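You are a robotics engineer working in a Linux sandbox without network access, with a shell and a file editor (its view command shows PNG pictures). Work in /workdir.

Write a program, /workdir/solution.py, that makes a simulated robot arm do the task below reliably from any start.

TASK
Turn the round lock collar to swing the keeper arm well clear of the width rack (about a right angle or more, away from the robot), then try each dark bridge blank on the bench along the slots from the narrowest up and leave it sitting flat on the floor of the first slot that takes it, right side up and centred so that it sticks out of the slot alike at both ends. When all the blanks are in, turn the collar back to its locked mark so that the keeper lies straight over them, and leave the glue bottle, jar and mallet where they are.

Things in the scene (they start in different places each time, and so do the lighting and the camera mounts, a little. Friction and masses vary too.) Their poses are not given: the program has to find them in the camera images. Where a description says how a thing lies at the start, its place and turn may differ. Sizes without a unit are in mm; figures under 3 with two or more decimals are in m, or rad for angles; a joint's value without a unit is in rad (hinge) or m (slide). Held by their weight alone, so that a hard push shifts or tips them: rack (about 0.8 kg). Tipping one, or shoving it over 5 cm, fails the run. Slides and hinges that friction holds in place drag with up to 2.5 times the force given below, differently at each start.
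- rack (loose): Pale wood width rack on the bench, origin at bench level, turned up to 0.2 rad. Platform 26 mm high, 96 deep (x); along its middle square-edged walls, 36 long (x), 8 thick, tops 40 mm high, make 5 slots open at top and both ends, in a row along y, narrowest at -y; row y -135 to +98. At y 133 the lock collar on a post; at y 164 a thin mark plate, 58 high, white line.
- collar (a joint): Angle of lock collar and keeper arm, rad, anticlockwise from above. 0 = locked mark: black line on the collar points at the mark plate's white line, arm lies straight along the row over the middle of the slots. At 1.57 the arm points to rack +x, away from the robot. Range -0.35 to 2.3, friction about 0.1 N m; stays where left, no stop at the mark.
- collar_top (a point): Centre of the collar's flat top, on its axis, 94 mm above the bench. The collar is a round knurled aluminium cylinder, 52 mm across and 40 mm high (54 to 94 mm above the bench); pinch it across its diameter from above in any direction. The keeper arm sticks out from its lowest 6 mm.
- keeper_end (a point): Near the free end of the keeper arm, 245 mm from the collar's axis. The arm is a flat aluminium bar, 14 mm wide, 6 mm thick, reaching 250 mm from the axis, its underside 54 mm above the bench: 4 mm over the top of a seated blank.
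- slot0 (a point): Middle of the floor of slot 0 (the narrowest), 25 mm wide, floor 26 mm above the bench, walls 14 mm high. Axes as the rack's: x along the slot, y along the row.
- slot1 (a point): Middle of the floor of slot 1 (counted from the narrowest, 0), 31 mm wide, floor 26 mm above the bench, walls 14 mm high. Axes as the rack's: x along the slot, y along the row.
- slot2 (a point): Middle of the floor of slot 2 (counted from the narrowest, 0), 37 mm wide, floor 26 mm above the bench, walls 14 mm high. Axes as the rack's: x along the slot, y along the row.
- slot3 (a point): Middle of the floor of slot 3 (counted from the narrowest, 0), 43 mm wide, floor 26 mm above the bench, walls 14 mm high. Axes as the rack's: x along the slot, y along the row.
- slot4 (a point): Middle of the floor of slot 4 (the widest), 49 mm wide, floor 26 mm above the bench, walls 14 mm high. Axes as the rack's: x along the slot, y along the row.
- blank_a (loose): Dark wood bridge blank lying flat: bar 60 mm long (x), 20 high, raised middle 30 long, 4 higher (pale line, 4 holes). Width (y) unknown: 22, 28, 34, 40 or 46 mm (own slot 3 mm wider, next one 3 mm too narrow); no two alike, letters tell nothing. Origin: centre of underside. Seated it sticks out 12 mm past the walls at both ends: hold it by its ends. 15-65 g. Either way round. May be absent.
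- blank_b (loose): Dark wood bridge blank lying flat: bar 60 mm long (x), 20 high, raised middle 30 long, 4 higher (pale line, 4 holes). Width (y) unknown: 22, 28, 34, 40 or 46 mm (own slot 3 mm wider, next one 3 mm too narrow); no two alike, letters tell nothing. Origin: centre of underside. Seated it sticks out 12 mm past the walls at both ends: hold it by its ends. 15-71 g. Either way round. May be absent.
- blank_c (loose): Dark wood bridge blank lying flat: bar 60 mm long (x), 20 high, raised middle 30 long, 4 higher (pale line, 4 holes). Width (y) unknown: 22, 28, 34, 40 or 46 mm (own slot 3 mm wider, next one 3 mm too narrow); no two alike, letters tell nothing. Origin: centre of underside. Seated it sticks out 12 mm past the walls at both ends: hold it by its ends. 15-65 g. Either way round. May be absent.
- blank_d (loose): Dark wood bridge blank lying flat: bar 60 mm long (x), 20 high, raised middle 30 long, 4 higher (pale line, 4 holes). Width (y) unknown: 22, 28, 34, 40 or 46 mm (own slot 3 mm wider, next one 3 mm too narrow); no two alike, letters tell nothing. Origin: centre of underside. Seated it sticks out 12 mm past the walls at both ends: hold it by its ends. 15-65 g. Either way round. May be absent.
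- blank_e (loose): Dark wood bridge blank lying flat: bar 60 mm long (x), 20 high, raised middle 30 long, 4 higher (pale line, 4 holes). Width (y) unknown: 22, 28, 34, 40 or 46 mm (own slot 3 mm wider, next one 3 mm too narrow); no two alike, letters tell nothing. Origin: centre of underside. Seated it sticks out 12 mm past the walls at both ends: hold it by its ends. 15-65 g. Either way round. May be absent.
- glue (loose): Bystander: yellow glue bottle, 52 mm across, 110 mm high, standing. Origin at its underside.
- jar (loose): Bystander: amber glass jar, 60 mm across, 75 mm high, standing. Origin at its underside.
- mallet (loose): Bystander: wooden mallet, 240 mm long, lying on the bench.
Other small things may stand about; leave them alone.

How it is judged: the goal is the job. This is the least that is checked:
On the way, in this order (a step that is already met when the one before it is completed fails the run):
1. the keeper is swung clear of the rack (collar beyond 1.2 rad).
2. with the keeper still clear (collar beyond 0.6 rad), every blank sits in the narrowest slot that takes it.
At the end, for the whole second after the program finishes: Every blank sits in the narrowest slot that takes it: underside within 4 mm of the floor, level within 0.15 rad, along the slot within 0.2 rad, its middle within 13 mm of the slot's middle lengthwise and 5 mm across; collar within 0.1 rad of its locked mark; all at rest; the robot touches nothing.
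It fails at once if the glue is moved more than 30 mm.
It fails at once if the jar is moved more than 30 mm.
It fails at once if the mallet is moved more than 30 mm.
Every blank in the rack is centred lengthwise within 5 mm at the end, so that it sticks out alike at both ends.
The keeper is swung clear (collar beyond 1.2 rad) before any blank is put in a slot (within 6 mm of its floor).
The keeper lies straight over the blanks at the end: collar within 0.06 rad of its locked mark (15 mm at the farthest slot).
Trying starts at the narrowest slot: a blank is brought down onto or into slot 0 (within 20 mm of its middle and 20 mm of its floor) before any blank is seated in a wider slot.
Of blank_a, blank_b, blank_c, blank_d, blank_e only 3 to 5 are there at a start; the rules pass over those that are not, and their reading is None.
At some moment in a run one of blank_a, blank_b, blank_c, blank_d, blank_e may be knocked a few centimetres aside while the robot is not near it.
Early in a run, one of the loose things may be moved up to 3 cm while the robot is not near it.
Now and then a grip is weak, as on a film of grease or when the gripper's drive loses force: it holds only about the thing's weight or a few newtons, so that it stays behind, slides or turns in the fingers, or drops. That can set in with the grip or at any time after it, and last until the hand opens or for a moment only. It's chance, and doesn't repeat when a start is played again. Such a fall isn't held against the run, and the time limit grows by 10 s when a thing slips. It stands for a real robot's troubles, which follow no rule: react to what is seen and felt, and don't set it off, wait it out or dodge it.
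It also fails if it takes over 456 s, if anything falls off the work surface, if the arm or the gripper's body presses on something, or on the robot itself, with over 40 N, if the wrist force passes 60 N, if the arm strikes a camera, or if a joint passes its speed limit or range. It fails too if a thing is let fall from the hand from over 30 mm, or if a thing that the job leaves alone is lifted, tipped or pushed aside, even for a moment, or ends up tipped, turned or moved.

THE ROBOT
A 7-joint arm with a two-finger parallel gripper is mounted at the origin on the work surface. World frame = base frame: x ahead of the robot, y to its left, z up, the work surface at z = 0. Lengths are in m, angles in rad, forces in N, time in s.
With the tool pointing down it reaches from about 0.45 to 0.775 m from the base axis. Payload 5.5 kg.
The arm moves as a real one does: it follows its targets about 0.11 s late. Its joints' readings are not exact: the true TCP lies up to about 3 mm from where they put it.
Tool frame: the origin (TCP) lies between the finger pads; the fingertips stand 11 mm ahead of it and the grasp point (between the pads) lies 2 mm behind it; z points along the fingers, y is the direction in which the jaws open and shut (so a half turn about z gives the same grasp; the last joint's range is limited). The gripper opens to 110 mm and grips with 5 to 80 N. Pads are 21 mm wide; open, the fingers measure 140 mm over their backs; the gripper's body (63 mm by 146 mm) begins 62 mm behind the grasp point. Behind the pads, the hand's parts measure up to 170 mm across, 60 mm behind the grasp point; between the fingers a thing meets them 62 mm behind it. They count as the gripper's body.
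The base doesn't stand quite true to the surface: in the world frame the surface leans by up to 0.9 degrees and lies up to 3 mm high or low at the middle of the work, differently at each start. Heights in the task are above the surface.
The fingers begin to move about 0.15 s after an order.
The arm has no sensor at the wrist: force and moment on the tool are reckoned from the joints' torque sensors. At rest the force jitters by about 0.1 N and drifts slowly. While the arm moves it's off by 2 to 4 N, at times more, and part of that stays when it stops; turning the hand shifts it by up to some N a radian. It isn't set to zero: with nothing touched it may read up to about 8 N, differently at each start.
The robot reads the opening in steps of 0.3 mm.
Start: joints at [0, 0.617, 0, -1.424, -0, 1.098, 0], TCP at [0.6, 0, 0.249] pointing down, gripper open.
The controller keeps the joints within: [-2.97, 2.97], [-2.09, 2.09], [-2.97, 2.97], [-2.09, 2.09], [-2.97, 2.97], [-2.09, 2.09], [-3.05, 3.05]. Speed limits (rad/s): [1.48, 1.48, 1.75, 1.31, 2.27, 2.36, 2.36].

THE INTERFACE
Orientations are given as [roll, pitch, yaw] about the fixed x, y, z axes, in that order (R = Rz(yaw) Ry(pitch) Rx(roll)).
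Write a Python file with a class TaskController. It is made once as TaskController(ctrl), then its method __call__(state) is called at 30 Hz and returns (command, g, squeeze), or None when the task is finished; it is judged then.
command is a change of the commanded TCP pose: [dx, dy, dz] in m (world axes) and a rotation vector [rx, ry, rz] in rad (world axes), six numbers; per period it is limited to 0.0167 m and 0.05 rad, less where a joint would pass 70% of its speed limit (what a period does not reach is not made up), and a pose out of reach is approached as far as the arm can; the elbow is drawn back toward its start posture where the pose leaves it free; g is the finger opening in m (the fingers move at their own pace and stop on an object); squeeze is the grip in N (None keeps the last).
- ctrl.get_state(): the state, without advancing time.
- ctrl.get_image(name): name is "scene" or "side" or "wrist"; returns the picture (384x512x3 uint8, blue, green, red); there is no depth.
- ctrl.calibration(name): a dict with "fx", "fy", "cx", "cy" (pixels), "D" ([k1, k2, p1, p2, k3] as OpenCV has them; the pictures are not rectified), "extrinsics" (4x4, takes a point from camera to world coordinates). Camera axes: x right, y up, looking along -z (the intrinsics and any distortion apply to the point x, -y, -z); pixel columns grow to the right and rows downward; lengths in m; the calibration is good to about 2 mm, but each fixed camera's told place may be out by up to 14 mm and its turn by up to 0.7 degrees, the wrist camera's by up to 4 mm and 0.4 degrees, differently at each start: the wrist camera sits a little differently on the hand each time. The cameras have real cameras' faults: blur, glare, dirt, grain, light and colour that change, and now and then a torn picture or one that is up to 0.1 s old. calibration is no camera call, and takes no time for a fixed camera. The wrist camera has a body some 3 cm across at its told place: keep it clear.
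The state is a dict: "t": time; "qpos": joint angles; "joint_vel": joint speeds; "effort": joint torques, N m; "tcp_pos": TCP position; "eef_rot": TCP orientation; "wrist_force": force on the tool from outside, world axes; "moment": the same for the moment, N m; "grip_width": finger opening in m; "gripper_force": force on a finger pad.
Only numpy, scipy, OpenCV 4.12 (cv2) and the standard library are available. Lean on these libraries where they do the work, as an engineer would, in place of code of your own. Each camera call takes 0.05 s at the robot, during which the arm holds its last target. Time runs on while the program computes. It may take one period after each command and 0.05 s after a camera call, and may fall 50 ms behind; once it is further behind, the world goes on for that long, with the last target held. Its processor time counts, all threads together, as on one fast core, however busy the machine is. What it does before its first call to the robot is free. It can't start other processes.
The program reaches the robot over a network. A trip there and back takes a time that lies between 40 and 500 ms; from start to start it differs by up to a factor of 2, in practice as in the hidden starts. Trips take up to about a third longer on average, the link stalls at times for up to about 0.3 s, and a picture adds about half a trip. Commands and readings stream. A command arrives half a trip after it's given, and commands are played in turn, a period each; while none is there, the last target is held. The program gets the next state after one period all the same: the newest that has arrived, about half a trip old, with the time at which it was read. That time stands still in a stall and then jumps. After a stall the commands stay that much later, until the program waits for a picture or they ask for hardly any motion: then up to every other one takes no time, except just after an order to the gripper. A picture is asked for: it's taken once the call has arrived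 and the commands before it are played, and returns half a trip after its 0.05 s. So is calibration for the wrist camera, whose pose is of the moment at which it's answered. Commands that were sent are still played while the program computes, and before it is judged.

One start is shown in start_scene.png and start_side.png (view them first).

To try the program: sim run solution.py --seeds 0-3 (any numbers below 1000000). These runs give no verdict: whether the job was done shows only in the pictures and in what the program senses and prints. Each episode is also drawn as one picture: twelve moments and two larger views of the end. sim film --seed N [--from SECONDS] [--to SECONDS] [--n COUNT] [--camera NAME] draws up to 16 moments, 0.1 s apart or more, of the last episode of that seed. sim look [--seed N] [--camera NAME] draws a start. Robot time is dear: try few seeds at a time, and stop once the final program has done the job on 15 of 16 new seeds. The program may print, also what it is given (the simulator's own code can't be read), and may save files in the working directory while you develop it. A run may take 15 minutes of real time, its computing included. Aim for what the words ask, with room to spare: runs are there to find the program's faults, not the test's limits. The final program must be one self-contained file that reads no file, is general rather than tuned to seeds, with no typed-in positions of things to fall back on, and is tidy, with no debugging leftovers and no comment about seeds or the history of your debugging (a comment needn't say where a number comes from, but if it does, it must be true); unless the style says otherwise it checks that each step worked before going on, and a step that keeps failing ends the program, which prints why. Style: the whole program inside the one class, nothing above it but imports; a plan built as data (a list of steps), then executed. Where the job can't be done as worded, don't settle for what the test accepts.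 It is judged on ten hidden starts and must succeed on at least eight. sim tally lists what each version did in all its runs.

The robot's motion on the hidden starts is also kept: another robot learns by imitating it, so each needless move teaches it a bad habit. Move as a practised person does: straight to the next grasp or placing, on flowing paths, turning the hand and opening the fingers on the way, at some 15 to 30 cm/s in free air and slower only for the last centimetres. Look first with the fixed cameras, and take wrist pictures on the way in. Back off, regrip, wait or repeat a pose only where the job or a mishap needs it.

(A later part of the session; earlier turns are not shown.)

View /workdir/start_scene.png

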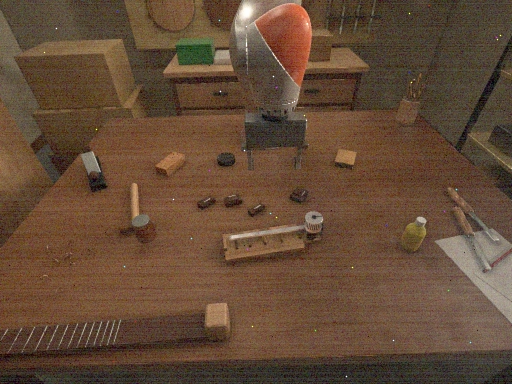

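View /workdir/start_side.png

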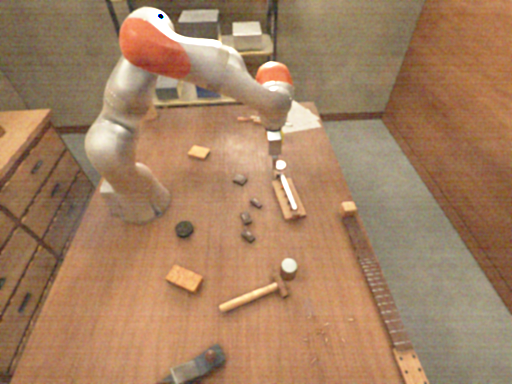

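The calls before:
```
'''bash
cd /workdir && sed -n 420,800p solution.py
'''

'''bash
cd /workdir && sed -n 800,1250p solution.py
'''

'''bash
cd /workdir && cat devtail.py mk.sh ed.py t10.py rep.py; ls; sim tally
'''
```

```text
        while self._clearance([pose], self.BLANK_GAP)[0] < 0.012:
            pose[2] += 0.01
        return pose

    def _over_collar(self, height, yaw):
        point = self._apply(self._frame(*self.rack[:6]), np.array([0, self.COLLAR_Y, height]))
        return np.r_[point, yaw, 0, 0]

    def _turning_path(self, angle):
        """Hand poses that turn the collar by the angle about its own axis.

        An axis that is a little off would lever up the rack's far end, and the rack would then turn
        along. So the hand also leans slightly the way that presses that end down.
        """
        rack = self._frame(*self.rack[:6])
        path = self._path([(self.pose + [0, 0, 0, angle, 0, 0], self.MEDIUM)], 0)
        turns = path[:, 3:4] - self.pose[3]
        lean = Rotation.from_rotvec(rack[:3, 0] * 0.008 * abs(turns))
        hand = lean * Rotation.from_rotvec(rack[:3, 2] * turns) * Rotation.from_euler("ZYX", self.pose[3:])
        euler = hand.as_euler("ZYX")
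        return np.c_[path[:, :3], self._nearest_angle(euler[:, 0], path[:, 3]), euler[:, 1:]]

    def _over_slot(self, blank, slot, height, shift=0.0):
        """Hand pose that puts the held blank's underside at a height over the slot's middle."""
        yaw = self.rack[3] + np.pi / 2
        point = self._apply(self._frame(*self.rack[:6]), np.array([0, self.SLOT_Y[slot] + shift, height]))
        offset = blank.in_hand[:3, 3] * [1, 0, 1]
        return np.r_[point - self._apply(self._frame(yaw=yaw), offset), yaw, 0, 0]

    def _likely_lift(self, spot):
        """A blank that lies over the rack is somewhere between its floor and its wall tops."""
        x, y, _ = self._apply(np.linalg.inv(self._frame(*self.rack[:6])), np.r_[spot, 0])
        return (self.FLOOR + self.WALL_TOP) / 2 if abs(x) < 0.055 and -0.142 < y < 0.105 else 0.0

    def _bench_height(self, point):
        normal = self._frame(*self.rack[:6])[:3, 2]
        return self.rack[2] - normal[:2] @ (point[:2] - self.rack[:2]) / normal[2]

    # ------------------------------------------------------------------ motion

    def _command(self, pose):
        turn = Rotation.from_euler("ZYX", pose[3:]) * Rotation.from_euler("ZYX", self.pose[3:]).inv()
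        change = np.r_[pose[:3] - self.pose[:3], turn.as_rotvec()]
        self.pose = pose.copy()
        return change, self.gap, self.squeeze

    def _wait(self, periods):
        for _ in range(periods):
            yield self._command(self.pose)

    def _path(self, legs, blend):
        """One pose per period. Each leg starts while the last is slowing, which rounds the corners."""
        start, end, previous, motions = 0.0, 0.0, self.pose, []
        for pose, speed in legs:
            change = pose - previous
            line = previous + np.linspace(0, 1, 9)[:, None] * change
            # The elbow angle follows from the distance between shoulder and wrist.
            reach = np.linalg.norm(line[:, :3] + [0, 0, 0.273 - 0.36], axis=1)
            elbow = 2 * np.arccos(np.minimum(reach / 0.82, 1))
            wrist = line[:, 3] - np.arctan2(line[:, 1], line[:, 0])
            cruise = max(np.linalg.norm(change[:3]) / speed,
                         np.linalg.norm(change[3:] * [1, 2, 2]) / self.TURN_RATE,
                         8 * np.abs(np.diff(wrist)).max() / (1.2 * self.TURN_RATE),
                         8 * np.abs(np.diff(elbow)).max() / self.ELBOW_RATE)
            ramp = np.clip(np.sqrt(np.linalg.norm(change * [1, 1, 1, 0.2, 0.2, 0.2])), 0.12, 0.36)
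            cruise = max(cruise, ramp)
            start = max(start, end - blend)
            end = max(end, start + cruise + ramp)
            motions.append((change, start, cruise, ramp))
            previous = pose

        def ramped(t, ramp):
            u = np.clip(t, 0, ramp)
            return (u - ramp / np.pi * np.sin(np.pi * u / ramp)) / 2 + np.maximum(t - ramp, 0)

        t = np.arange(1, int(end / self.PERIOD) + 2)[:, None] * self.PERIOD
        return self.pose + sum(change * (ramped(t - start, ramp) - ramped(t - start - cruise, ramp)) / cruise
                               for change, start, cruise, ramp in motions)

    def _move(self, *legs, blend=0.3, held=None):
        yield from self._follow(self._path(legs, blend), held)

    def _follow(self, path, held=None, firmly=True):
        """Follows the path, watching for collisions and for the loss of a held blank."""
        for pose in path:
            yield self._command(pose)
            if np.linalg.norm(self.state["wrist_force"] - self.rest_force) > self.BUMP_FORCE:
                for pose in self._path([(self._measured_pose() + [0, 0, 0.02, 0, 0, 0], self.FAST)], 0):
                    yield self._command(pose)
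                yield from self._arrive()
                raise self.Setback("the hand ran into something")
            if held is not None:
                self._feel(held, firmly)

    def _travel(self, goal, *last_legs, held=None, firmly=True):
        """Goes to the goal by the lowest, straightest and roundest route that has room."""
        if held is None:
            yield from self._await_open()
        detour = self._apply(self._frame(*self.rack[:6]), np.array([-0.115, self.COLLAR_Y - 0.03, 0]))
        routes = [(0, None), (0.015, None), (0, detour), (0.035, None), (0.06, None), (0.09, None)]
        for (rise, via), blend in itertools.product(routes, (0.36, 0.24, 0.12)):
            height = self._bench_height(goal) + self.TRAVEL_HEIGHT + rise
            near = np.abs((goal - self.pose) * [1, 1, 0, 0.05, 0.05, 0.05]).max() < 0.012 and held is not None
            corners = [np.r_[self.pose[:2], height, self.pose[3:]]] if height > self.pose[2] + 0.004 else []
            if via is not None:
                corners.append(np.r_[via[:2], height, (self.pose[3:] + goal[3:]) / 2])
            if height > goal[2] + 0.004:
                corners.append(np.r_[goal[:2], height, goal[3:]])
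            legs = [(pose, self.FAST) for pose in ([] if near and not rise else corners) + [goal]]
            path = self._path(legs, blend)[::2]
            astray = [np.abs((path - end) * [1, 1, 0, 0.05, 0.05, 0.05]).max(axis=1) > 0.002 for end in (self.pose, goal)]
            path = path[astray[0] & astray[1]]
            if not len(path) or self._clearance(path, held.span if held else self.gap, held).min() > 0.007:
                break
        yield from self._follow(self._path([*legs, *last_legs], blend), held, firmly)

    def _arrive(self):
        """Waits until the readings show the arm at its target."""
        since = self.state["t"]
        while (np.linalg.norm(self.state["tcp_pos"] - self.pose[:3]) > 0.0004
               and self.state["t"] < since + self.PATIENCE):
            yield from self._wait(1)
        yield from self._wait(1)

    def _grip(self, span, squeeze):
        """Closes on something of that size. A grip that stays weak is opened and made again."""
        for _ in range(3):
            opened, self.gap, self.squeeze = self.gap, span - 0.015, squeeze
            since, firm, weak = self.state["t"], 0, 0
            while weak < 10 and self.state["t"] < since + self.PATIENCE:
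                yield from self._wait(1)
                firm = firm + 1 if self._holding(span) else 0
                weak += self._touching(span) and not firm
                if firm == 2:
                    return
            self.gap = opened
            if not weak:
                raise self.Setback("the fingers did not close on what was expected")
            yield from self._await_open()
        raise self.Setback("the grip stays weak")

    def _await_open(self):
        since = self.state["t"]
        while self.state["grip_width"] < self.gap - 0.004 and self.state["t"] < since + self.PATIENCE:
            yield from self._wait(1)

    def _feel(self, blank, firmly=True):
        if not self._touching(blank.span):
            raise self.Setback("the blank has slipped out of the fingers")
        blank.last_held = self._measured_pose()
        if firmly and not self._holding(blank.span):
            raise self.Setback("the grip has gone weak")

    def _touching(self, span):
        return abs(self.state["grip_width"] - span) < 0.004

    def _holding(self, span):
        return self._touching(span) and self.state["gripper_force"] > 0.45 * self.squeeze

    def _measured_pose(self):
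        roll, pitch, yaw = self.state["eef_rot"]
        hand = Rotation.from_euler("ZYX", [yaw, pitch, roll]) * Rotation.from_euler("y", np.pi)
        pose = np.r_[self.state["tcp_pos"], hand.as_euler("ZYX")]
        pose[3] = self._nearest_angle(pose[3], self.state["qpos"][0] - self.state["qpos"][6])
        return pose

    # ------------------------------------------------------------------ room around the hand

    def _obstacles(self, ignored=None):
        """Points on the tops of everything that stands on the bench."""
        def slab(x, y, z):
            return self._box(np.linspace(*x, 2 + int((x[1] - x[0]) / 8)),
                             np.linspace(*y, 2 + int((y[1] - y[0]) / 8)), [z])

        rack = self._frame(*self.rack[:6])
        collar = rack @ self._frame(y=self.COLLAR_Y, yaw=self.rack[6])
        on_rack = [slab((-48, 48), (-135, 98), 26), slab((-18, 18), (-135, 98), 40),
                   slab((-30, 30), (98, 166), 26)]
        on_rack += [self._apply(frame, slab((-30, 30), (-12, 12), 24)) for frame in self.seated.values()]
        points = [self.bystanders, self._apply(rack, np.vstack(on_rack)),
                  self._apply(collar, np.vstack([self._disc(26, [94]), slab((-7, 7), (-250, 0), 60)]))]
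        for blank in self.blanks:
            if blank is not ignored and blank.in_hand is None and not blank.doubtful:
                half = blank.width * 500
                points.append(self._apply(blank.frame, slab((-30, 30), (-half, half), 24)))
        return np.vstack(points)

    def _clearance(self, poses, gap, blank=None):
        """For each pose, the least distance from an obstacle other than the blank to hand or load."""
        finger = gap / 2 + 0.0075
        # Boxes open at the top, as (middle in y, half size in x, half size in y, bottom).
        boxes = [(finger, 0.011, 0.0075, -0.011), (-finger, 0.011, 0.0075, -0.011),
                 (0, 0.032, 0.075, 0.062), (0, 0.085, 0.075, 0.11)]
        if blank is not None and blank.in_hand is not None:
            boxes.append((0, 0.03, 0.03, -self.GRASP_HEIGHT))
        poses = np.array(poses)
        turns = Rotation.from_euler("ZYX", poses[:, 3:]).as_matrix()
        x, y, z = np.moveaxis((self._obstacles(blank) - poses[:, None, :3]) @ turns, 2, 0)
        squares = [np.maximum(abs(x) - half_x, 0) ** 2 + np.maximum(abs(y - centre) - half_y, 0) ** 2
                   + np.maximum(bottom - z, 0) ** 2 for centre, half_x, half_y, bottom in boxes]
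        return np.sqrt(np.min(squares, axis=(0, 2)))

    # ------------------------------------------------------------------ pictures

    def _read_calibration(self, name):
        told = self.ctrl.calibration(name)
        place = told["extrinsics"] @ np.diag([1.0, -1, -1, 1])
        if name == "wrist":
            place = np.linalg.inv(self._frame(*self.pose)) @ place
        matrix = np.array([[told["fx"], 0, told["cx"]], [0, told["fy"], told["cy"]], [0, 0, 1]])
        self.cameras[name] = SimpleNamespace(place=place, matrix=matrix, distortion=np.array(told["D"]))

    def _picture(self, name):
        """An undistorted picture in roughly linear light, with the camera's and the hand's place."""
        camera = self.cameras[name]
        image = cv2.undistort(self.ctrl.get_image(name), camera.matrix, camera.distortion)
        image = cv2.GaussianBlur(cv2.pow(image.astype(np.float32) / 255, 1.8), (0, 0), 1.0)
        self.state = self.ctrl.get_state()
        hand = self._frame(*self._measured_pose())
        return SimpleNamespace(image=image, matrix=camera.matrix, hand=hand, gap=self.state["grip_width"],
                               on_wrist=name == "wrist",
                               camera=hand @ camera.place if name == "wrist" else camera.place)

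    def _look(self):
        """A wrist picture once the arm has settled."""
        yield from self._wait(6)
        view = self._picture("wrist")
        measured = self._measured_pose()
        if np.abs(self.state["joint_vel"]).max() < 0.01 and np.abs(measured - self.pose).max() > 0.002:
            self.pose = measured                    # part of a command was cut short
        if self.state["gripper_force"] < 1 or self._touching(self.BLANK_LENGTH):
            self.rest_force = np.array(self.state["wrist_force"])
        return view

    def _pixels(self, view, points, camera=None):
        camera = view.camera if camera is None else camera
        rays = (points - camera[:3, 3]) @ camera[:3, :3] @ view.matrix.T
        return rays[..., :2] / np.maximum(rays[..., 2:], 0.01)

    def _plan_view(self, view, height, xs, ys, frame=np.eye(4), image=None):
        """The picture resampled on a level grid in the frame; rows run along x."""
        grid = np.stack(np.broadcast_arrays(xs[:, None], ys, height), axis=-1)
        pixels = self._pixels(view, self._apply(frame, grid)).astype(np.float32)
        if image is None:
            return cv2.remap(view.image, pixels, None, cv2.INTER_LINEAR, borderMode=cv2.BORDER_REPLICATE)
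        return cv2.remap(image, pixels, None, cv2.INTER_LINEAR)

    # ------------------------------------------------------------------ outline models
    # A model is a list of convex parts, nearest first. A part is (its corners in pixels, the colour
    # change across its outline or None if that is not to be fitted, whether it hides later parts).

    def _hand_solids(self, gap):
        inner = gap * 500
        solids = [self._box((-23.1, 23.1), (-73, 73), (64.7, 105))]
        for side in (-1, 1):
            solids.append(self._box((-10.5, 10.5), (side * inner, side * (inner + 2.7)), (-11, 16)))
            solids.append(self._box((-11, 11), (side * (inner + 2.7), side * (inner + 15)), (-11, 62)))
        return solids

    def _hand_parts(self, view):
        solids = self._hand_solids(view.gap)
        if not view.on_wrist:
            solids.append(self._box((-70, 90), (-75, 75), (62, 330)))
        return [(self._pixels(view, self._apply(view.hand, solid)), None, True) for solid in solids]

    def _keeper_parts(self, view, rack, swell=(0, 0, 0), rim=True):
        """The collar's dark hub, its black line and its rim, then the arm."""
        frame = self._frame(*rack[:6]) @ self._frame(y=self.COLLAR_Y, yaw=rack[6])
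        mark, half = 1.9 + swell[2], 7.2 + swell[1]
        parts = [(self._disc(5 + mark, [94.3]), self.BLACK, False),
                 (self._box((-mark, mark), (9, 23), [94.3]), self.BLACK, False),
                 (self._disc(26 + swell[0], [93.5]), self.ANY if rim else None, False),
                 (self._disc(26, [54, 94]), None, True),
                 (self._box((-half, half), (-243 - half, 0), [60]), self.ANY, False),
                 (self._box((-7, 7), (-250, 0), (54, 60)), None, True)]
        return [(self._pixels(view, self._apply(frame, points)), *rest) for points, *rest in parts]

    def _rack_parts(self, view, rack, swell=(0, 0, 0, 0)):
        """swell: mm by which collar, arm, black marks and wood look larger, through glare and blur."""
        grow = np.array([-swell[3], swell[3]])
        parts = [(self._apply(frame, self._box((-31, 31), np.array([-500, 500]) * self.WIDTHS[slot], (0, 23))),
                  None, True) for slot, frame in self.seated.items()]
        for y in self.WALL_Y_MM:
            parts += [(self._box(grow + (-18, 18), grow + (y, y + 8), [40]), self.PALE, False),
                      (self._box((-18, 18), (y, y + 8), (26, 40)), self.ANY, True)]
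        parts += [(self._box(grow + (-48, 48), grow + (-135, 98), [26]), self.PALE, False),
                  (self._box((-48, 48), (-135, 98), (0, 26)), None, True),
                  (self._box((-30, 30), (98, 166), (0, 56)), None, True)]
        frame = self._frame(*rack[:6])
        parts = [(self._pixels(view, self._apply(frame, points)), *rest) for points, *rest in parts]
        return self._keeper_parts(view, rack, swell) + parts

    def _blank_parts(self, view, frame, width, swell=0.0):
        """The pale line, swollen by glare (mm), and the bar."""
        half, sides = width * 500, np.array([-1, 1])
        line = self._box(sides * (13.8 + swell), half - self.LINE_INSET * 1000 + sides * (2.2 + swell),
                         [self.LINE_HEIGHT * 1000])
        parts = [(line, self.WHITE, True), (self._box((-30, 30), sides * half, (0, 20)), None, True)]
        return [(self._pixels(view, self._apply(frame, points)), *rest) for points, *rest in parts]

    @staticmethod
    def _visible(view, parts):
        """1 where the picture is not covered by the parts."""
        mask = np.ones(view.image.shape[:2], np.float32)
        for corners, _, hides in parts:
            if hides:
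                cv2.fillConvexPoly(mask, cv2.convexHull(np.rint(corners).astype(np.int32)), 0)
        return cv2.erode(mask, np.ones((3, 3)))

    @staticmethod
    def _outline_samples(parts, shape):
        """Rows of (corner, next corner, share of the way, outward normal, colour, part number)."""
        hidden = np.zeros(shape, np.uint8)
        rows, first = [np.zeros((0, 9))], 0
        for number, (corners, colour, hides) in enumerate(parts):
            hull = cv2.convexHull(corners.astype(np.float32), returnPoints=False).ravel()
            for a, b in zip(hull, np.roll(hull, -1)) if colour is not None else ():
                edge = corners[b] - corners[a]
                length = max(np.hypot(*edge), 1e-6)
                count = int(min(length / 4 + 0.6, 400))
                share = (np.arange(count) + 0.5) / max(count, 1)
                spots = np.rint(corners[a] + share[:, None] * edge).astype(int)
                seen = ((spots > 8) & (spots < np.array(shape[::-1]) - 9)).all(axis=1)
                seen[seen] = hidden[spots[seen, 1], spots[seen, 0]] == 0
                row = [first + a, first + b, 0, edge[1] / length, -edge[0] / length, *colour, number]
                rows.append(np.tile(row, (seen.sum(), 1)))
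                rows[-1][:, 2] = share[seen]
            if hides:
                polygon = np.rint(corners[hull]).astype(np.int32)
                cv2.fillConvexPoly(hidden, polygon, 1)
                cv2.polylines(hidden, [polygon], True, 1, 7)
            first += len(corners)
        return np.vstack(rows)

    @staticmethod
    def _edges_along(image, spots, normals, colours, reach):
        """Offsets and strengths (0 to 1) of the picture's edges along each normal."""
        steps = np.arange(-int(2 * reach + 4), int(2 * reach + 4) + 1.0)
        grid = spots[:, None] + steps[:, None] * normals[:, None]
        tangents = normals[:, None, ::-1] * [1, -1]
        profile = np.mean([cv2.remap(image, (grid + k * tangents).astype(np.float32), None, cv2.INTER_LINEAR,
                                     borderMode=cv2.BORDER_REPLICATE) for k in (-1.3, 0, 1.3)], axis=0)
        slope = profile[:, :-2] - profile[:, 2:]
        size = np.linalg.norm(slope / (profile.mean(axis=1, keepdims=True) + 0.02), axis=2)
        size[(slope * colours[:, None]).sum(axis=2) < 0] = 0
        before, peak, after = size[:, :-2], size[:, 1:-1], size[:, 2:]
        is_edge = (peak > before) & (peak >= after)
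        offsets = steps[2:-2] + is_edge * 0.5 * (before - after) / np.minimum(before - 2 * peak + after, -1e-6)
        contrast = np.linalg.norm(slope / (profile[:, 1:-1] + 0.02), axis=2)[:, 1:-1]
        return offsets, is_edge * contrast ** 2 / (contrast ** 2 + 0.18 ** 2)

    def _fit(self, view, model, prior, sigma, reaches=(4, 2, 1.5)):
        """Draws model(parameters) onto the picture's edges, searching a shrinking reach in pixels.

        Gives the parameters, and for each outline sample its support (0 to 1) and part number.
        """
        prior, sigma = np.array(prior, float), np.array(sigma, float)
        values = prior.copy()
        for reach in reaches:
            parts = model(values)
            samples = self._outline_samples(parts, view.image.shape[:2])
            if not len(samples):
                return SimpleNamespace(values=values, support=np.zeros(1), part=np.full(1, -1), score=0.0)
            a, b = samples[:, :2].T.astype(int)
            share, normals = samples[:, 2:3], samples[:, 3:5]

            def spots(parts):
                corners = np.vstack([part[0] for part in parts])
                return corners[a] * (1 - share) + corners[b] * share

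            here = spots(parts)
            jacobian = np.stack([100 * ((spots(model(values + step)) - here) * normals).sum(axis=1)
                                 for step in np.diag(sigma / 100)], axis=1)
            offsets, strengths = self._edges_along(view.image, here, normals, samples[:, 5:8], reach)
            change = np.zeros(len(values))          # in units of sigma
            for spread in reach * np.array([1, 1, 0.8, 0.65, 0.5, 0.5]):
                votes = strengths * np.exp(-0.5 * ((offsets - (jacobian @ change)[:, None]) / spread) ** 2)
                total = votes.sum(axis=1)
                target = (votes * offsets).sum(axis=1) / (total + 1e-9)
                support = total / (total + 0.15)
                weighted = jacobian.T * support / max(1, reach / 2) ** 2
```

```text
                weighted = jacobian.T * support / max(1, reach / 2) ** 2
                change = np.linalg.solve(weighted @ jacobian + np.eye(len(values)),
                                         weighted @ target - (values - prior) / sigma)
            values = values + change * sigma
        return SimpleNamespace(values=values, support=support, part=samples[:, 8], score=support.mean())

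    # ------------------------------------------------------------------ seeing the rack

    def _true_up_wrist_camera(self, view):
        """Corrects the camera's place on the hand from the hand's own outline in the picture."""
        told, solids = self.cameras["wrist"].place, self._hand_solids(view.gap)

        def place(values):
            return self._frame(*told[:3, 3] + values[:3], *values[3:]) @ self._frame(*-told[:3, 3]) @ told

        def model(values):
            camera = place(values)
            return [(self._pixels(view, solid, camera), self.ANY, True) for solid in solids]

        fit = self._fit(view, model, np.zeros(6), [0.002] * 3 + [0.003] * 3, (10, 6, 3, 1.5))
        if fit.score < 0.5:
            raise self.Setback("the fingers are not clear in the wrist picture")
        self.cameras["wrist"].place = place(fit.values)
        view.camera = view.hand @ place(fit.values)

    def _search_rack(self, view, centre, span, yaws, covered=()):
        """Rough x, y and yaw of the rack: a pale platform with a grey disc above its end."""
        cell = 0.002
        xs = centre[0] + np.arange(-span[0] - 55 * cell, span[0] + 55 * cell, cell)
        ys = centre[1] + np.arange(-span[1] - 95 * cell, span[1] + 95 * cell, cell)
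        visible = self._visible(view, [*covered, *self._hand_parts(view)])
        layers = []
        for height, weights, shape in (
                (self.FLOOR, (0, 1, 0), self._box((-48, 48), (-135, 98), [0])),
                (self.COLLAR_TOP, (1, 0, -1), self._disc(26, [0]) + [0, self.COLLAR_Y, 0])):
            seen = self._plan_view(view, height, xs, ys, image=visible)
            shade = np.log(self._plan_view(view, height, xs, ys) + 0.005) @ np.float32(weights)
            around = cv2.GaussianBlur(shade * seen, (0, 0), 6) / (cv2.GaussianBlur(seen, (0, 0), 6) + 1e-3)
            layers.append((np.clip(shade - around, -0.2, 0.2) * seen, shape))
        best = (-np.inf,)
        for yaw in yaws:
            match = 0
            for layer, shape in layers:
                template = self._stencil(self._apply(self._frame(yaw=yaw), shape) / cell, (55, 95))
                template -= cv2.GaussianBlur(template, (0, 0), 6)
                match = match + cv2.matchTemplate(layer, template / np.abs(template).sum(), cv2.TM_CCORR)
            _, value, _, (j, i) = cv2.minMaxLoc(match)
            best = max(best, (value, xs[i + 55], ys[j + 95], yaw))
        return np.array(best[1:])

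    def _fit_rack(self, view, prior, sigma, reaches, covered=()):
        """Fits the rack. The score leaves out the walls, whose edges show only in some lights."""
        front = [*self._hand_parts(view), *covered]
        fit = self._fit(view, lambda values: front + self._rack_parts(view, values[:7], values[7:]),
                        [*prior, 0, 0, 0, 0.2], [*sigma, 1.0, 0.7, 0.5, 0.3], reaches)
        fit.values = fit.values[:7]
        walls = fit.part - len(front) - 6 - len(self.seated)
        plain = (walls < 0) | (walls >= 2 * len(self.WALL_Y_MM))
        fit.plain_score = fit.support[plain].mean() if plain.any() else 0.0
        return fit

    def _find_rack(self, view):
        x, y, yaw = self._search_rack(view, view.hand[:2, 3] + [0.04, 0], (0.15, 0.2), np.arange(-0.27, 0.28, 0.03))
        sigma = [0.004, 0.004, 0.002, 0.03, 0.005, 0.005, 0.05]
        fits = [self._fit_rack(view, [x, y, 0, yaw, 0, 0, angle], sigma, (5, 2.5)) for angle in np.arange(-0.32, 0.5, 0.08)]
        best = max(fits, key=lambda fit: fit.plain_score)
        fit = self._fit_rack(view, best.values * [1, 1, 0, 1, 0, 0, 1], sigma, (3, 2, 1.5))
        if fit.plain_score < 0.55:
            raise self.Setback("the rack is not in sight")
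        self.rack = fit.values

    def _track_rack(self, view, held=None):
        """Updates the rack's pose from a close picture, searching for it anew if it has moved."""
        covered = []
        if held is not None:
            covered = [(corners, None, True) for corners, *_ in
                       self._blank_parts(view, view.hand @ held.in_hand, held.width + 0.003)]
        give = 0.0004 if held is None else 0.0012   # the collar end tells little of height and tilt
        sigma = [0.003, 0.002, give, 0.015, give, give, 0.02]
        fit = self._fit_rack(view, self.rack, sigma, (5, 2.5, 1.5), covered)
        if fit.plain_score < 0.62:
            start = self.rack.copy()
            yaws = self.rack[3] + np.arange(-0.24, 0.25, 0.03)
            start[[0, 1, 3]] = self._search_rack(view, self.rack[:2], (0.045, 0.045), yaws, covered)
            other = self._fit_rack(view, start, [0.004, 0.004, *sigma[2:]], (8, 4, 2.5, 1.5), covered)
            if other.plain_score > fit.plain_score + 0.08:
                fit = other
        if fit.plain_score < 0.4:
            raise self.Setback("the rack is not clear in the picture")
        self.rack = fit.values

    def _track_keeper(self, view):
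        """Updates the collar's angle, sweeping its whole range if the keeper is not as expected."""
        hand = self._hand_parts(view)

        def fit_at(angle):
            def model(values):
                rack = self.rack + [*values[:2], 0, 0, 0, 0, values[2]]
                return hand + self._keeper_parts(view, rack, (0, *values[3:]), rim=False)

            fit = self._fit(view, model, [0, 0, angle - self.rack[6], 0, 0], [0.002, 0.002, 0.05, 0.7, 0.4], (6, 3, 2))
            line, arm = [fit.support[fit.part == len(hand) + number] for number in (1, 4)]
            return line.sum() / (len(line) + 2) + arm.sum() / (len(arm) + 15), fit.values[:3]

        score, values = fit_at(self.rack[6])
        if score < 0.8:
            best = max(map(fit_at, np.arange(-0.35, 2.3, 0.1)), key=lambda found: found[0])
            if best[0] > score + 0.1:
                score, values = best
        if score < 0.45:
            raise self.Setback("the keeper is not clear in the picture")
        self.rack[[0, 1, 6]] += values

    # ------------------------------------------------------------------ seeing the bench

    def _bench_grid(self):
        return np.arange(0.28, 0.83, 0.002), np.arange(-0.52, 0.52, 0.002)

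    def _darkness(self, view, xs, ys):
        """How much darker than its surroundings each spot is, as a log ratio."""
        red = np.log(self._plan_view(view, 0.02, xs, ys)[..., 2] + 0.004) / 1.8
        red = np.clip(255 + 80 * cv2.morphologyEx(red, cv2.MORPH_OPEN, np.ones((3, 3))), 0, 255).astype(np.uint8)
        return (cv2.medianBlur(red, 61).astype(np.float32) - red) / 80

    def _find_bystanders(self, fixed):
        """Bottle by its yellow, jar by its grey lid, and low pale things such as the mallet."""
        xs, ys = self._bench_grid()
        grid = np.stack(np.meshgrid(xs, ys, indexing="ij"), axis=-1)
        in_rack = (grid - self.rack[:2]) @ self._frame(yaw=self.rack[3])[:2, :2]
        away = (abs(in_rack[..., 0]) > 0.075) | (abs(in_rack[..., 1] - 0.015) > 0.18)

        def blob(view, height, weights, radius):
            shade = np.log(self._plan_view(view, height, xs, ys) + 0.02) @ np.float32(weights)
            seen = self._plan_view(view, height, xs, ys, image=self._visible(view, self._hand_parts(view)))
            return (cv2.GaussianBlur(shade, (0, 0), radius) - cv2.GaussianBlur(shade, (0, 0), 3 * radius)) * seen

        yellow = blob(fixed[0], 0.045, (-1, 2, -1), 9) * away
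        lid = np.minimum(*[blob(view, 0.075, (1, 0, -1), 8) for view in fixed]) * away
        self.bottle, self.jar = [grid[np.unravel_index(m.argmax(), m.shape)] for m in (yellow, lid)]
        pale = np.minimum(*[cv2.dilate(-self._darkness(view, xs, ys), np.ones((5, 5))) for view in fixed])
        low = grid[::3, ::3][((pale > 0.17) & away)[::3, ::3]]
        self.clutter = np.c_[low, np.full(len(low), 0.03)]
        self.bystanders = np.vstack([self._disc(28, [110]) + [*self.bottle, 0],
                                     self._disc(31, [75]) + [*self.jar, 0], self.clutter])

    def _find_blanks(self, fixed, wrist=None):
        """Blanks on the open bench: spots that are dark in all the pictures that show them."""
        xs, ys = self._bench_grid()
        total, weight, layers = 0, 0.2, []
        for view in fixed + ([wrist] if wrist else []):
            visible = self._visible(view, self._hand_parts(view) + self._rack_parts(view, self.rack))
            seen = self._plan_view(view, 0.02, xs, ys, image=visible)
            layers.append(np.clip(self._darkness(view, xs, ys), 0, 0.7) * seen)
            share = cv2.GaussianBlur(seen, (0, 0), 5)
            total = total + cv2.GaussianBlur(layers[-1], (0, 0), 5) * share
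            weight = weight + share ** 2
        dark = total / weight
        peaks = np.argwhere((dark == ndimage.maximum_filter(dark, 25)) & (dark > 0.22))
        to_rack = np.linalg.inv(self._frame(*self.rack[:6]))
        blanks = []
        for i, j in peaks:
            spot = np.array([xs[i], ys[j]])
            x, y, _ = self._apply(to_rack, np.r_[spot, 0])
            taken = [(self.bottle, 0.058), (self.jar, 0.055), *((other, 0.03) for other in self.dismissed),
                     *((point[:2], 0.03) for point in self.clutter)]
            if (not 0.41 < np.hypot(*spot) < 0.78 or not (36 <= i < len(xs) - 36 and 36 <= j < len(ys) - 36)
                    or (abs(x) < 0.074 and -0.165 < y < 0.185)
                    or any(np.hypot(*(spot - other)) < radius for other, radius in taken)):
                continue
            patches = [layer[i - 36:i + 37, j - 36:j + 37] for layer in layers[:2]]
            likeness, yaw, width, offset = self._match_silhouette(fixed, patches, spot)
            if likeness > 0.5:
                frame = self._frame(*spot + offset, self._bench_height(spot), yaw)
                doubtful = dark[i, j] * likeness < 0.2 or np.hypot(*(spot - self.bottle)) < 0.11
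                blanks.append(self.Blank(frame, width, doubtful))
        return blanks

    def _match_silhouette(self, views, patches, spot):
        """Likeness, yaw, width and offset of the blank that best explains the dark patches."""
        best = (-1.0, 0.0, self.WIDTHS[2], np.zeros(2))
        for width, yaw in itertools.product(self.WIDTHS, np.arange(0, np.pi, np.pi / 15)):
            corners = self._apply(self._frame(*spot, 0, yaw), self._box((-30, 30), (-width * 500, width * 500), (0, 20)))
            found = []
            for view, patch in zip(views, patches):
                eye = view.camera[:3, 3]
                cast = eye + (corners - eye) * (0.02 - eye[2]) / (corners[:, 2:] - eye[2])
                template = cv2.GaussianBlur(self._stencil((cast[:, :2] - spot) / 0.002, (25, 25)), (0, 0), 1.5)
                _, value, _, (j, i) = cv2.minMaxLoc(cv2.matchTemplate(patch, template, cv2.TM_CCOEFF_NORMED))
                found.append((value, i - 11, j - 11))
            likeness = np.mean([value for value, *_ in found])
            if likeness > best[0]:
                best = (likeness, yaw, width, 0.002 * np.array(max(found)[1:]))
        return best

    # ------------------------------------------------------------------ seeing blanks close up

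    def _pale_lines(self, view, level, radius):
        """Frames, at the level's height, under the pale lines within a radius of its origin."""
        axis = np.arange(-radius - 0.03, radius + 0.03, 0.001)
        blue = np.log(self._plan_view(view, self.LINE_HEIGHT, axis, axis, level)[..., 0] + 0.01)
        ridge = cv2.morphologyEx(blue, cv2.MORPH_TOPHAT, cv2.getStructuringElement(cv2.MORPH_ELLIPSE, (11, 11)))
        ridge *= self._plan_view(view, self.LINE_HEIGHT, axis, axis, level, self._visible(view, self._hand_parts(view)))
        smooth = cv2.GaussianBlur(ridge, (0, 0), 1)
        peaks = np.argwhere((smooth == ndimage.maximum_filter(smooth, 21)) & (smooth > 0.25))
        lines = []
        for i, j in sorted(peaks, key=lambda peak: -smooth[tuple(peak)])[:25]:
            labels, _ = ndimage.label(smooth > 0.5 * smooth[i, j])
            points = axis[np.argwhere(labels == labels[i, j])]
            if len(points) < 30:
                continue
            spreads, directions = np.linalg.eigh(np.cov(points.T))
            breadth, length = np.sqrt(12 * spreads)
            frame = level @ self._frame(*points.mean(axis=0), 0, np.arctan2(*directions[::-1, 1]))
            if (0.022 < length < 0.037 and breadth < 0.0095 and np.hypot(*points.mean(axis=0)) < radius + 0.015
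                    and all(np.linalg.norm(frame[:3, 3] - other[:3, 3]) > 0.008 for other in lines)):
                lines.append(frame)
        return lines

    def _line_of(self, frame, width):
        """The frame at a blank's underside that lies straight below its pale line."""
        return frame @ self._frame(y=width / 2 - self.LINE_INSET)

    def _fit_line(self, view, place, sigma, reaches):
        """Fits the pale line alone; place(parameters) gives its frame."""
        hand = self._hand_parts(view)

        def model(values):
            return hand + self._blank_parts(view, place(values[:-1]), 2 * self.LINE_INSET, values[-1])[:1]

        fit = self._fit(view, model, np.zeros(len(sigma) + 1), [*sigma, 0.7], reaches)
        return fit.values[:-1], fit.support.sum() / (len(fit.support) + 1)

    def _width_scores(self, view, line):
        """How well each width explains the picture, with the line on the blank's +y or -y side.

        Just inside a long edge the colour should be that of the blank's top, just outside it should
        not (bench and shadows are redder), and there should be a sharp step between the two.
        """
        cell, top, bottom = 0.0005, 0.0186, 0.0014  # heights of the rounded long edges
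        xs, ys = np.linspace(-0.026, 0.026, 53), cell * np.arange(-100, 101)
        stripe = self._pixels(view, self._apply(line, self._box((-16, 16), (-3, 3), [self.LINE_HEIGHT * 1000])))
        visible = self._visible(view, [*self._hand_parts(view), (stripe, None, True)])
        light = {z: self._plan_view(view, z, xs, ys, line) for z in (top, bottom)}
        seen = {z: self._plan_view(view, z, xs, ys, line, visible) for z in (top, bottom)}
        beside_line = (abs(xs) > 0.0175)[:, None] & (abs(ys) < 0.005) & (seen[top] > 0.5)
        scores = np.zeros((len(self.WIDTHS), 2))
        if beside_line.sum() < 20:
            return scores
        wood = np.median(light[top][beside_line], axis=0)
        bench = np.percentile(light[top][..., 2][seen[top] > 0.5], 80)
        if bench < 1.25 * wood[2]:
            return scores
        veil = np.clip((self.VK * wood[2] - bench) / (self.VK - 1), 0, self.VM * wood.min())  # lens flare
        colour = {z: np.log(np.maximum(light[z] - veil, 0.1 * veil) + 0.004) for z in light}
        wood = np.log(wood - veil + 0.004)

        def saturated(redder, brighter):
            return 1 - 1 / (1 + redder ** 2 + brighter ** 2)

        def foreign(z, j, way):
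            columns = j + way * np.arange(3, 10)
            change, weight = colour[z][:, columns] - wood, seen[z][:, columns]
            unlike = saturated(np.maximum(change[..., 2] - change[..., 0], 0) / 0.12, change.mean(axis=2) / 0.8)
            return ((unlike - 0.5) * weight).sum() / (weight.sum() + 10)

        def step(z, j):
            bands = [colour[z][:, j + k:j + k + 4].mean(axis=1) for k in (-8, -4, 1, 5)]
            change = cv2.blur((bands[2] - bands[1] - (bands[3] - bands[0]) / 3)[None], (7, 1))[0]
            sharp = saturated((change[:, 2] - change[:, 0]) / 0.1, change.mean(axis=1) / 0.2)
            weight = seen[z][:, j - 3] * seen[z][:, j + 3]
            return 0.4 + ((sharp - 0.4) * weight).sum() / (weight.sum() + 5)

        eye_y = self._apply(np.linalg.inv(line), view.camera[:3, 3])[1]
        for (i, width), (k, side) in itertools.product(enumerate(self.WIDTHS), enumerate((1, -1))):
            for y, outward in ((side * self.LINE_INSET, side), (side * (self.LINE_INSET - width), -side)):
                z, j = bottom if outward * (eye_y - y) > 0 else top, 100 + round(y / cell)
                scores[i, k] += (foreign(z, j, outward) - foreign(top, j, -outward)) * 2 / 3
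                scores[i, k] += max(step(z, j + slack) for slack in (-1, 0, 1)) * 4 / 3
        return scores

    def _settle_width(self, blank, line, scores):
        """Picks the blank's width and gives its frame. No two are alike; doubt favours the narrower."""
        handicap = 0.05 * np.arange(len(self.WIDTHS)) + 0.3 * blank.snags ** 2
        handicap[[*self.seated, *blank.refused]] += 1.5
        i, k = np.unravel_index((scores - handicap[:, None]).argmax(), scores.shape)
        blank.width, blank.scores = self.WIDTHS[i], scores[:, ::-1] if k else scores
        return line @ self._frame(yaw=k * np.pi) @ self._frame(y=self.LINE_INSET - blank.width / 2)

    def _is_another(self, spot, blank):
        """Whether what lies at the spot is rather one of the other known blanks."""
        own = np.hypot(*(spot - blank.frame[:2, 3]))
        return any(other is not blank and np.hypot(*(spot - other.frame[:2, 3])) < min(0.035, own)
                   for other in self.blanks)

    def _identify(self, view, blank, radius):
        """Updates a blank from its pale line in a wrist picture. False if none is within the radius."""
        rack, eye = self._frame(*self.rack[:6]), view.camera[:3, 3]
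        up = np.array([0, 0, self.LINE_HEIGHT])
        seated = [self._pixels(view, self._apply(rack @ self._line_of(frame, self.WIDTHS[slot]), up))
                  for slot, frame in self.seated.items()]
        spot = blank.frame[:2, 3]
        found = []
        for line in self._pale_lines(view, self._frame(*spot, self._bench_height(spot) + blank.lift), radius):
            point = self._apply(line, up)
            if self._is_another(point[:2], blank) or any(np.hypot(*(self._pixels(view, point) - pixel)) < 9 for pixel in seated):
                continue
            lift = self._likely_lift(point[:2]) if blank.lost else blank.lift
            line[:3, 3] += (eye - point) * (lift - blank.lift) / (eye - point)[2]
            values, support = self._fit_line(view, lambda v: line @ self._frame(*v[:2], 0, v[2]), [0.001, 0.001, 0.03], (2.5, 2))
            line = line @ self._frame(*values[:2], 0, values[2])
            scores = self._width_scores(view, line)
            if support > 0.4 and scores.max() > 1.1:
                found.append((scores.max() - 10 * np.hypot(*(point[:2] - spot)), line, scores, lift))
        if not found:
            return False
        _, line, scores, blank.lift = max(found, key=lambda one: one[0])
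        blank.frame, blank.eye = self._settle_width(blank, line, scores), eye
        blank.upright, blank.doubtful = True, False
        return True

    def _identify_toppled(self, view, blank, radius):
        """Looks for the blank as a dark grey bar without a line. False if there is none."""
        spot, cell = blank.frame[:2, 3], 0.002
        axis = cell * np.arange(-int(radius / cell) - 36, int(radius / cell) + 37)
        xs, ys = spot[0] + axis, spot[1] + axis
        rack = self._frame(*self.rack[:6])
        covered = self._hand_parts(view) + self._keeper_parts(view, self.rack)
        for slot, frame in self.seated.items():
            covered += self._blank_parts(view, rack @ frame, self.WIDTHS[slot] + 0.004)
        seen = self._plan_view(view, 0.02, xs, ys, image=self._visible(view, covered))
        redness = np.log(self._plan_view(view, 0.02, xs, ys) + 0.004) @ np.float32([-1, 0, 1])
        grey = np.clip((np.median(redness[seen > 0]) - redness) / 0.25, 0.15, 1)
        layer = np.clip(self._darkness(view, xs, ys), 0, 0.35) * grey * seen
        dark = cv2.GaussianBlur(layer, (0, 0), 5)[36:-36, 36:-36]
        found = []
        for i, j in np.argwhere((dark == ndimage.maximum_filter(dark, 25)) & (dark > 0.08)):
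            here = np.array([xs[i + 36], ys[j + 36]])
            if not self._is_another(here, blank) and np.hypot(*(self.bystanders[:, :2] - here).T).min() > 0.025:
                likeness, yaw, _, offset = self._match_silhouette([view], [layer[i:i + 73, j:j + 73]], here)
                found.append((likeness, yaw, *here + offset))
        likeness, yaw, *spot = max(found, default=(0, 0, 0, 0))
        if likeness < 0.72:
            return False
        blank.lift, blank.upright, blank.eye = self._likely_lift(np.array(spot)), False, view.camera[:3, 3]
        spot += (blank.eye[:2] - spot) * blank.lift / (blank.eye[2] - 0.02)
        blank.frame = self._frame(*spot, self._bench_height(spot) + blank.lift, yaw)
        return True

    def _refresh_blanks(self, view):
        """Measures blanks that only the fixed cameras have seen, and weeds out mere shadows."""
        bottle = self._pixels(view, self._disc(26, [0, 100]) + [*self.bottle, 0])
        visible = self._visible(view, [*self._hand_parts(view), *self._rack_parts(view, self.rack), (bottle, None, True)])
        axis = np.linspace(-0.025, 0.025, 9)
        for blank in [blank for blank in self.blanks if blank.scores is None and blank.upright]:
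            in_view = self._plan_view(view, self.LINE_HEIGHT, axis, axis, blank.frame, visible).mean()
            if in_view > 0.75 and not self._identify(view, blank, 0.02) and blank.doubtful and in_view > 0.9:
                blank.misses += 1
                if blank.misses == 2:
                    self.blanks.remove(blank)
                    self.dismissed.append(blank.frame[:2, 3])

    def _measure_in_hand(self, view, blank):
        """Refines the held blank's place and width. False if it has shifted since the grasp.

        The line must lie on the ray along which it was seen before the grasp; this second, slanting
        sight tells where.
        """
        line = self._line_of(blank.in_hand, blank.width)
        ray = blank.eye - self._apply(line, np.array([0, 0, self.LINE_HEIGHT]))
        yaw = -np.sign(line[0, 1]) * np.pi / 2

        def place(values):
            rise, along, across, turn = values
            return self._frame(line[0, 3] + rise * ray[0] / ray[2] + across, along, line[2, 3] + rise, yaw + turn)

        values, support = self._fit_line(view, lambda v: view.hand @ place(v), [0.0015, 0.0005, 0.0001, 0.005], (5, 2.5, 1.5))
        if support < 0.55 or abs(values[0]) > 0.0055:
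            return False
        scores = blank.scores + 0.5 * self._width_scores(view, view.hand @ place(values))
        blank.in_hand = self._settle_width(blank, place(values), scores)
        return True

    def _measure_in_slot(self, view, blank, slot):
        """The blank's frame in the rack's if it sits centred on the slot's floor, else None."""
        rack = self._frame(*self.rack[:6])
        flip = np.pi * ((np.linalg.inv(rack) @ view.hand @ blank.in_hand)[0, 0] < 0)

        def place(values):
            return self._frame(values[0], self.SLOT_Y[slot] + values[1], self.FLOOR, values[2] + flip)

        values, support = self._fit_line(view, lambda v: rack @ self._line_of(place(v), self.WIDTHS[slot]),
                                         [0.002, 0.0015, 0.03], (5, 2.5, 1.5))
        return place(values) if support > 0.55 and (abs(values) < [0.003, 0.0032, 0.1]).all() else None

    # ------------------------------------------------------------------ geometry

    @staticmethod
    def _frame(x=0.0, y=0.0, z=0.0, yaw=0.0, pitch=0.0, roll=0.0):
        frame = np.eye(4)
        frame[:3, 3] = x, y, z
        if yaw or pitch or roll:
            frame[:3, :3] = Rotation.from_euler("ZYX", [yaw, pitch, roll]).as_matrix()
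        return frame

    @staticmethod
    def _apply(frame, points):
        return points @ frame[:3, :3].T + frame[:3, 3]

    @staticmethod
    def _nearest_angle(angle, reference):
        return reference + (angle - reference + np.pi) % (2 * np.pi) - np.pi

    @staticmethod
    def _box(xs, ys, zs):
        return np.array(list(itertools.product(xs, ys, zs))) / 1000

    @staticmethod
    def _disc(radius, zs):
        angles = np.linspace(0, 2 * np.pi, 24, endpoint=False)
        return np.vstack([np.c_[radius * np.cos(angles), radius * np.sin(angles), np.full(24, z)] for z in zs]) / 1000

    @staticmethod
    def _stencil(points, centre):
        """A template that is 1 inside the hull of the points (in cells from its centre)."""
        template = np.zeros((2 * centre[0] + 1, 2 * centre[1] + 1), np.float32)
        corners = np.rint((points[:, :2] + centre)[:, ::-1] * 16).astype(np.int32)
        return cv2.fillConvexPoly(template, cv2.convexHull(corners), 1.0, shift=4)
```

```text

import pickle, time, copy
np.set_printoptions(precision=4,suppress=True,linewidth=200)
class TaskController(Base):
    def __init__(s,c):
        s.rec=[]; s.log=[]; s.raw=None
        class P:
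            get_state=staticmethod(c.get_state); calibration=staticmethod(c.calibration)
            @staticmethod
            def get_image(n): s.raw=c.get_image(n); return s.raw
        super().__init__(P)
    def __call__(s,st):
        try: o=super().__call__(st)
        except Exception:
            import traceback; print(traceback.format_exc()); o=None
        s.log.append((st,s.pose.copy(),s.gap))
        if o is None:
            tag='%.3f_%.3f'%(tuple(s.rec[0]['state']['wrist_force'][:2])); f=f'data/run_{time.time():.2f}.pk'; print('saved',f)
            pickle.dump((s.rec,s.log,s.cameras),open(f,'wb'))
        return o
    def p(s,*a): print('%5.1f'%s.state['t'],*a)
    def _picture(s,n):
        v=super()._picture(n); s.rec.append(dict(name=n,raw=s.raw,state=s.state,calls=[])); return v
    def snap(s,what,*a):
        s.rec[-1]['calls'].append((what,copy.deepcopy((a,s.rack,s.seated,s.blanks,s.bottle,s.jar,s.bystanders))))
    def _track_rack(s,v,*a):
        s.snap('rack',*a); r=s.rack.copy(); super()._track_rack(v,*a); s.p('  rack d',((s.rack-r)*1e3).round(1),'abs',(s.rack[[2,4,5]]*1e3).round(1),round(s.ps,2))
    def _fit_rack(s,*a):
        f=super()._fit_rack(*a); s.ps=f.plain_score; return f
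    def _track_keeper(s,v):
        s.snap('keeper'); r=s.rack.copy(); super()._track_keeper(v); s.p('  keeper',s.rack[6].round(3),((s.rack-r)[:2]*1e3).round(1))
    def _identify(s,v,b,r):
        s.snap('identify',b,r); w=b.width; o=super()._identify(v,b,r)
        if r>.03: s.p('identify',o,b.frame[:3,3],w,'->',b.width,round(b.lift,4),s.mg(b))
        return o
    def _measure_in_hand(s,v,b):
        s.snap('hand',b); a=b.in_hand[:3,3].copy(); o=super()._measure_in_hand(v,b); s.p('  in hand',o,b.width,(a*1e3).round(1),(b.in_hand[:3,3]*1e3).round(1),s.mg(b)); return o
    def _measure_in_slot(s,v,b,k):
        s.snap('slot',b,k); o=super()._measure_in_slot(v,b,k); s.p('  in slot',k,None if o is None else ((o[:2,3]-[0,s.SLOT_Y[k]])*1e3).round(1),'fz',round(s.state['wrist_force'][2]-s.f0,1)); return o
    def _arrive(s):
        yield from super()._arrive(); s.pk.append(round(s.state['wrist_force'][2]-s.rest_force[2],1))
    pk=[]
    def _try_slot(s,b,k,sh,fit):
        s.pk=[]; s.f0=s.rest_force[2]; o=yield from super()._try_slot(b,k,sh,fit); s.p('  try',k,round(sh,4),fit,o,[float(x) for x in s.pk]); return o
    def mg(s,b): return None if b.scores is None else (round(float(b.scores.max()),2),round(float(np.diff(np.sort(b.scores.ravel())[-2:])[0]),2))
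    def _identify_toppled(s,v,b,r):
        s.snap('toppled',b,r); o=super()._identify_toppled(v,b,r); s.p('toppled',o,b.frame[:3,3],b.lift); return o
    def _rearrange(s,b):
        s.p('rearrange',b.upright,b.lift,s._clearance([s._grasp_pose(b)],.073,b)); yield from super()._rearrange(b)
sed 's/^class TaskController:/class Base:/' solution.py > dev.py; cat devtail.py >> dev.py
def sub(*pairs):
    t=open('/workdir/solution.py').read()
    for a,b in zip(pairs[::2],pairs[1::2]):
        assert t.count(a)==1,(t.count(a),a)
        t=t.replace(a,b)
    open('/workdir/solution.py','w').write(t)
def between(a,b,new):
    t=open('/workdir/solution.py').read(); assert t.count(a)==1,a
    i=t.index(a); j=t.index(b,i+1); open('/workdir/solution.py','w').write(t[:i]+new+t[j:])
from rep import *
import os
D=pickle.load(open('ds.pk','rb')); D2=pickle.load(open('ds2.pk','rb')); D2[7]['W']=46; c=TC.__new__(TC); fa=[D2.pop(29)]
if not os.path.exists('ds3.pk'):
  D3=[]
  for k,f in enumerate(runs()):
    for c,v,w,a,t in calls(f,('identify','hand')):
        b=a[0]
        if w=='hand':
            if c._measure_in_hand(v,b): D3.append(dict(view=v,line=v.hand@c._line_of(b.in_hand,b.width),W=round(b.width*1e3),hand=True))
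        elif a[1]>.03:
            for l in c._pale_lines(v,c._frame(*b.frame[:3,3]),.1):
                d=np.linalg.norm(l[:2,3]-b.frame[:2,3])
                if d<.035: D3.append(dict(view=v,line=l,W=round(b.width*1e3),hand=False))
                elif not c._is_another(l[:2,3],b): D3.append(dict(view=v,line=l,W=0,hand=False))
  pickle.dump(D3,open('ds3.pk','wb'))
D3=pickle.load(open('ds3.pk','rb'))
sets={'hover':D2+[d for d in D3 if d['W'] and not d['hand']],'hand':[d for d in D+D3 if d['hand']],'other':[d for d in D if not d['hand']]}; fa+=[d for d in D3 if not d['W']]
for TC.VK,TC.VM in [(4,0),(3,.6),(4,.6),(3,.75),(4,.75),(6,.6),(6,.75),(4,.85)]:
    o=[]
    for n in sets:
        M=[];B=[]
        for d in sets[n]:
            s=c._width_scores(d['view'],d['line']); i=(d['W']-22)//6; b=s[i].max(); s[i,s[i].argmax()]=-9; M.append(b-s.max()); B.append(b)
        o.append(f"{n} {np.sort(M)[:5]} {np.median(M):.2f} {np.sort(B)[:3] if n=='hover' else ''}")
    print(TC.VK,TC.VM,*o,np.array([c._width_scores(d['view'],d['line']).max() for d in fa]))
from util import *
import copy,sys
from solution import TaskController as TC
np.set_printoptions(precision=2,suppress=True,linewidth=200)
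import types; sys.modules["program"]=types.SimpleNamespace(Base=TC)
def runs(): return sorted(glob.glob('/workdir/data/run_*.pk'))
class R(TC):
    def _fit(s,v,m,*a,**k):
        f=super()._fit(v,m,*a,**k); f.parts=m(f.values); s.fits.append(f); return f
def calls(f,kinds):
    rec,log,cams=pickle.load(open(f,'rb'))
    for r in rec:
        for what,data in r['calls']:
            if what not in kinds: continue
            class F:
                get_state=staticmethod(lambda:r['state']); get_image=staticmethod(lambda n:r['raw'])
            c=R(F); c.cameras=cams; c.fits=[]
            a,c.rack,c.seated,c.blanks,c.bottle,c.jar,c.bystanders=copy.deepcopy(data)
            yield c,c._picture(r['name']),what,a,r['state']['t']
def draw(c,v,parts,k=2,crop=(100,100,420,310),txt='',sup=None,gam=1/2.2):
    im=cv2.resize((np.clip(v.image,0,1)**gam*255).astype(np.uint8),None,fx=k,fy=k,interpolation=cv2.INTER_CUBIC)
    e=c._outline_samples(parts,(384,512)); uv=np.vstack([p[0] for p in parts]); P=uv[e[:,0].astype(int)]*(1-e[:,2:3])+uv[e[:,1].astype(int)]*e[:,2:3]
    if len(P):
      off,st=c._edges_along(v.image,P,e[:,3:5],e[:,5:8],2); ok=(st*(abs(off)<1.3)).sum(1)>.2
      for p,o in zip(P,ok): cv2.circle(im,tuple(np.rint(((p+.5)*k-.5)*4).astype(int).tolist()),4,(0,255,0) if o else (255,0,255),-1,cv2.LINE_AA,2)
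    im=im[crop[1]*k:crop[3]*k,crop[0]*k:crop[2]*k].copy(); cv2.putText(im,txt,(4,16),0,.55,(255,255,0),1,cv2.LINE_AA); return im
def sheet(ims,n,f='m.png'):
    ims=ims+[ims[0]*0]*(-len(ims)%n); cv2.imwrite(f,np.vstack([np.hstack(ims[i:i+n]) for i in range(0,len(ims),n)]))
col.py
data
dev.py
devtail.py
ds.pk
ds.py
ds2.pk
ds3.pk
ed.py
exp.py
exptail.py
m.png
m0.png
m1.png
m2.png
mk.sh
off.py
old
pics
probe.py
probe2.py
r1
r2
rep.py
solution.py
start_scene.png
start_side.png
t1.py
t10.py
t2.py
t3.py
t4.py
t5.py
t6.py
t7.py
t8.py
t9.py
util.py
v1.py
vis0.py
version 1, probe.py: 16 runs, on seeds 0-15; peak wrist force 0 N, highest fall 0 mm, largest shift of a thing to be left alone 0 mm
version 2, probe2.py: 1 runs, on seeds 1; peak wrist force 8 N, highest fall 0 mm, largest shift of a thing to be left alone 0 mm
version 3, dev.py: 2 runs, on seeds 0-1; peak wrist force 14 N, highest fall 0 mm, largest shift of a thing to be left alone 0 mm
version 4, exp.py: 2 runs, on seeds 0-1; peak wrist force 14 N, highest fall 0 mm, largest shift of a thing to be left alone 0 mm
version 5, exp.py: 2 runs, on seeds 1-2; peak wrist force 15 N, highest fall 0 mm, largest shift of a thing to be left alone 0 mm
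version 6, dev.py: 3 runs, on seeds 0-2; peak wrist force 18 N, highest fall 1 mm, largest shift of a thing to be left alone 0 mm
version 7, col.py: 12 runs, on seeds 3-14; peak wrist force 5 N, highest fall 0 mm, largest shift of a thing to be left alone 0 mm
version 8, dev.py: 3 runs, on seeds 0-2; peak wrist force 24 N, highest fall 3 mm, largest shift of a thing to be left alone 0 mm
The program as it stands hasn't run.
```

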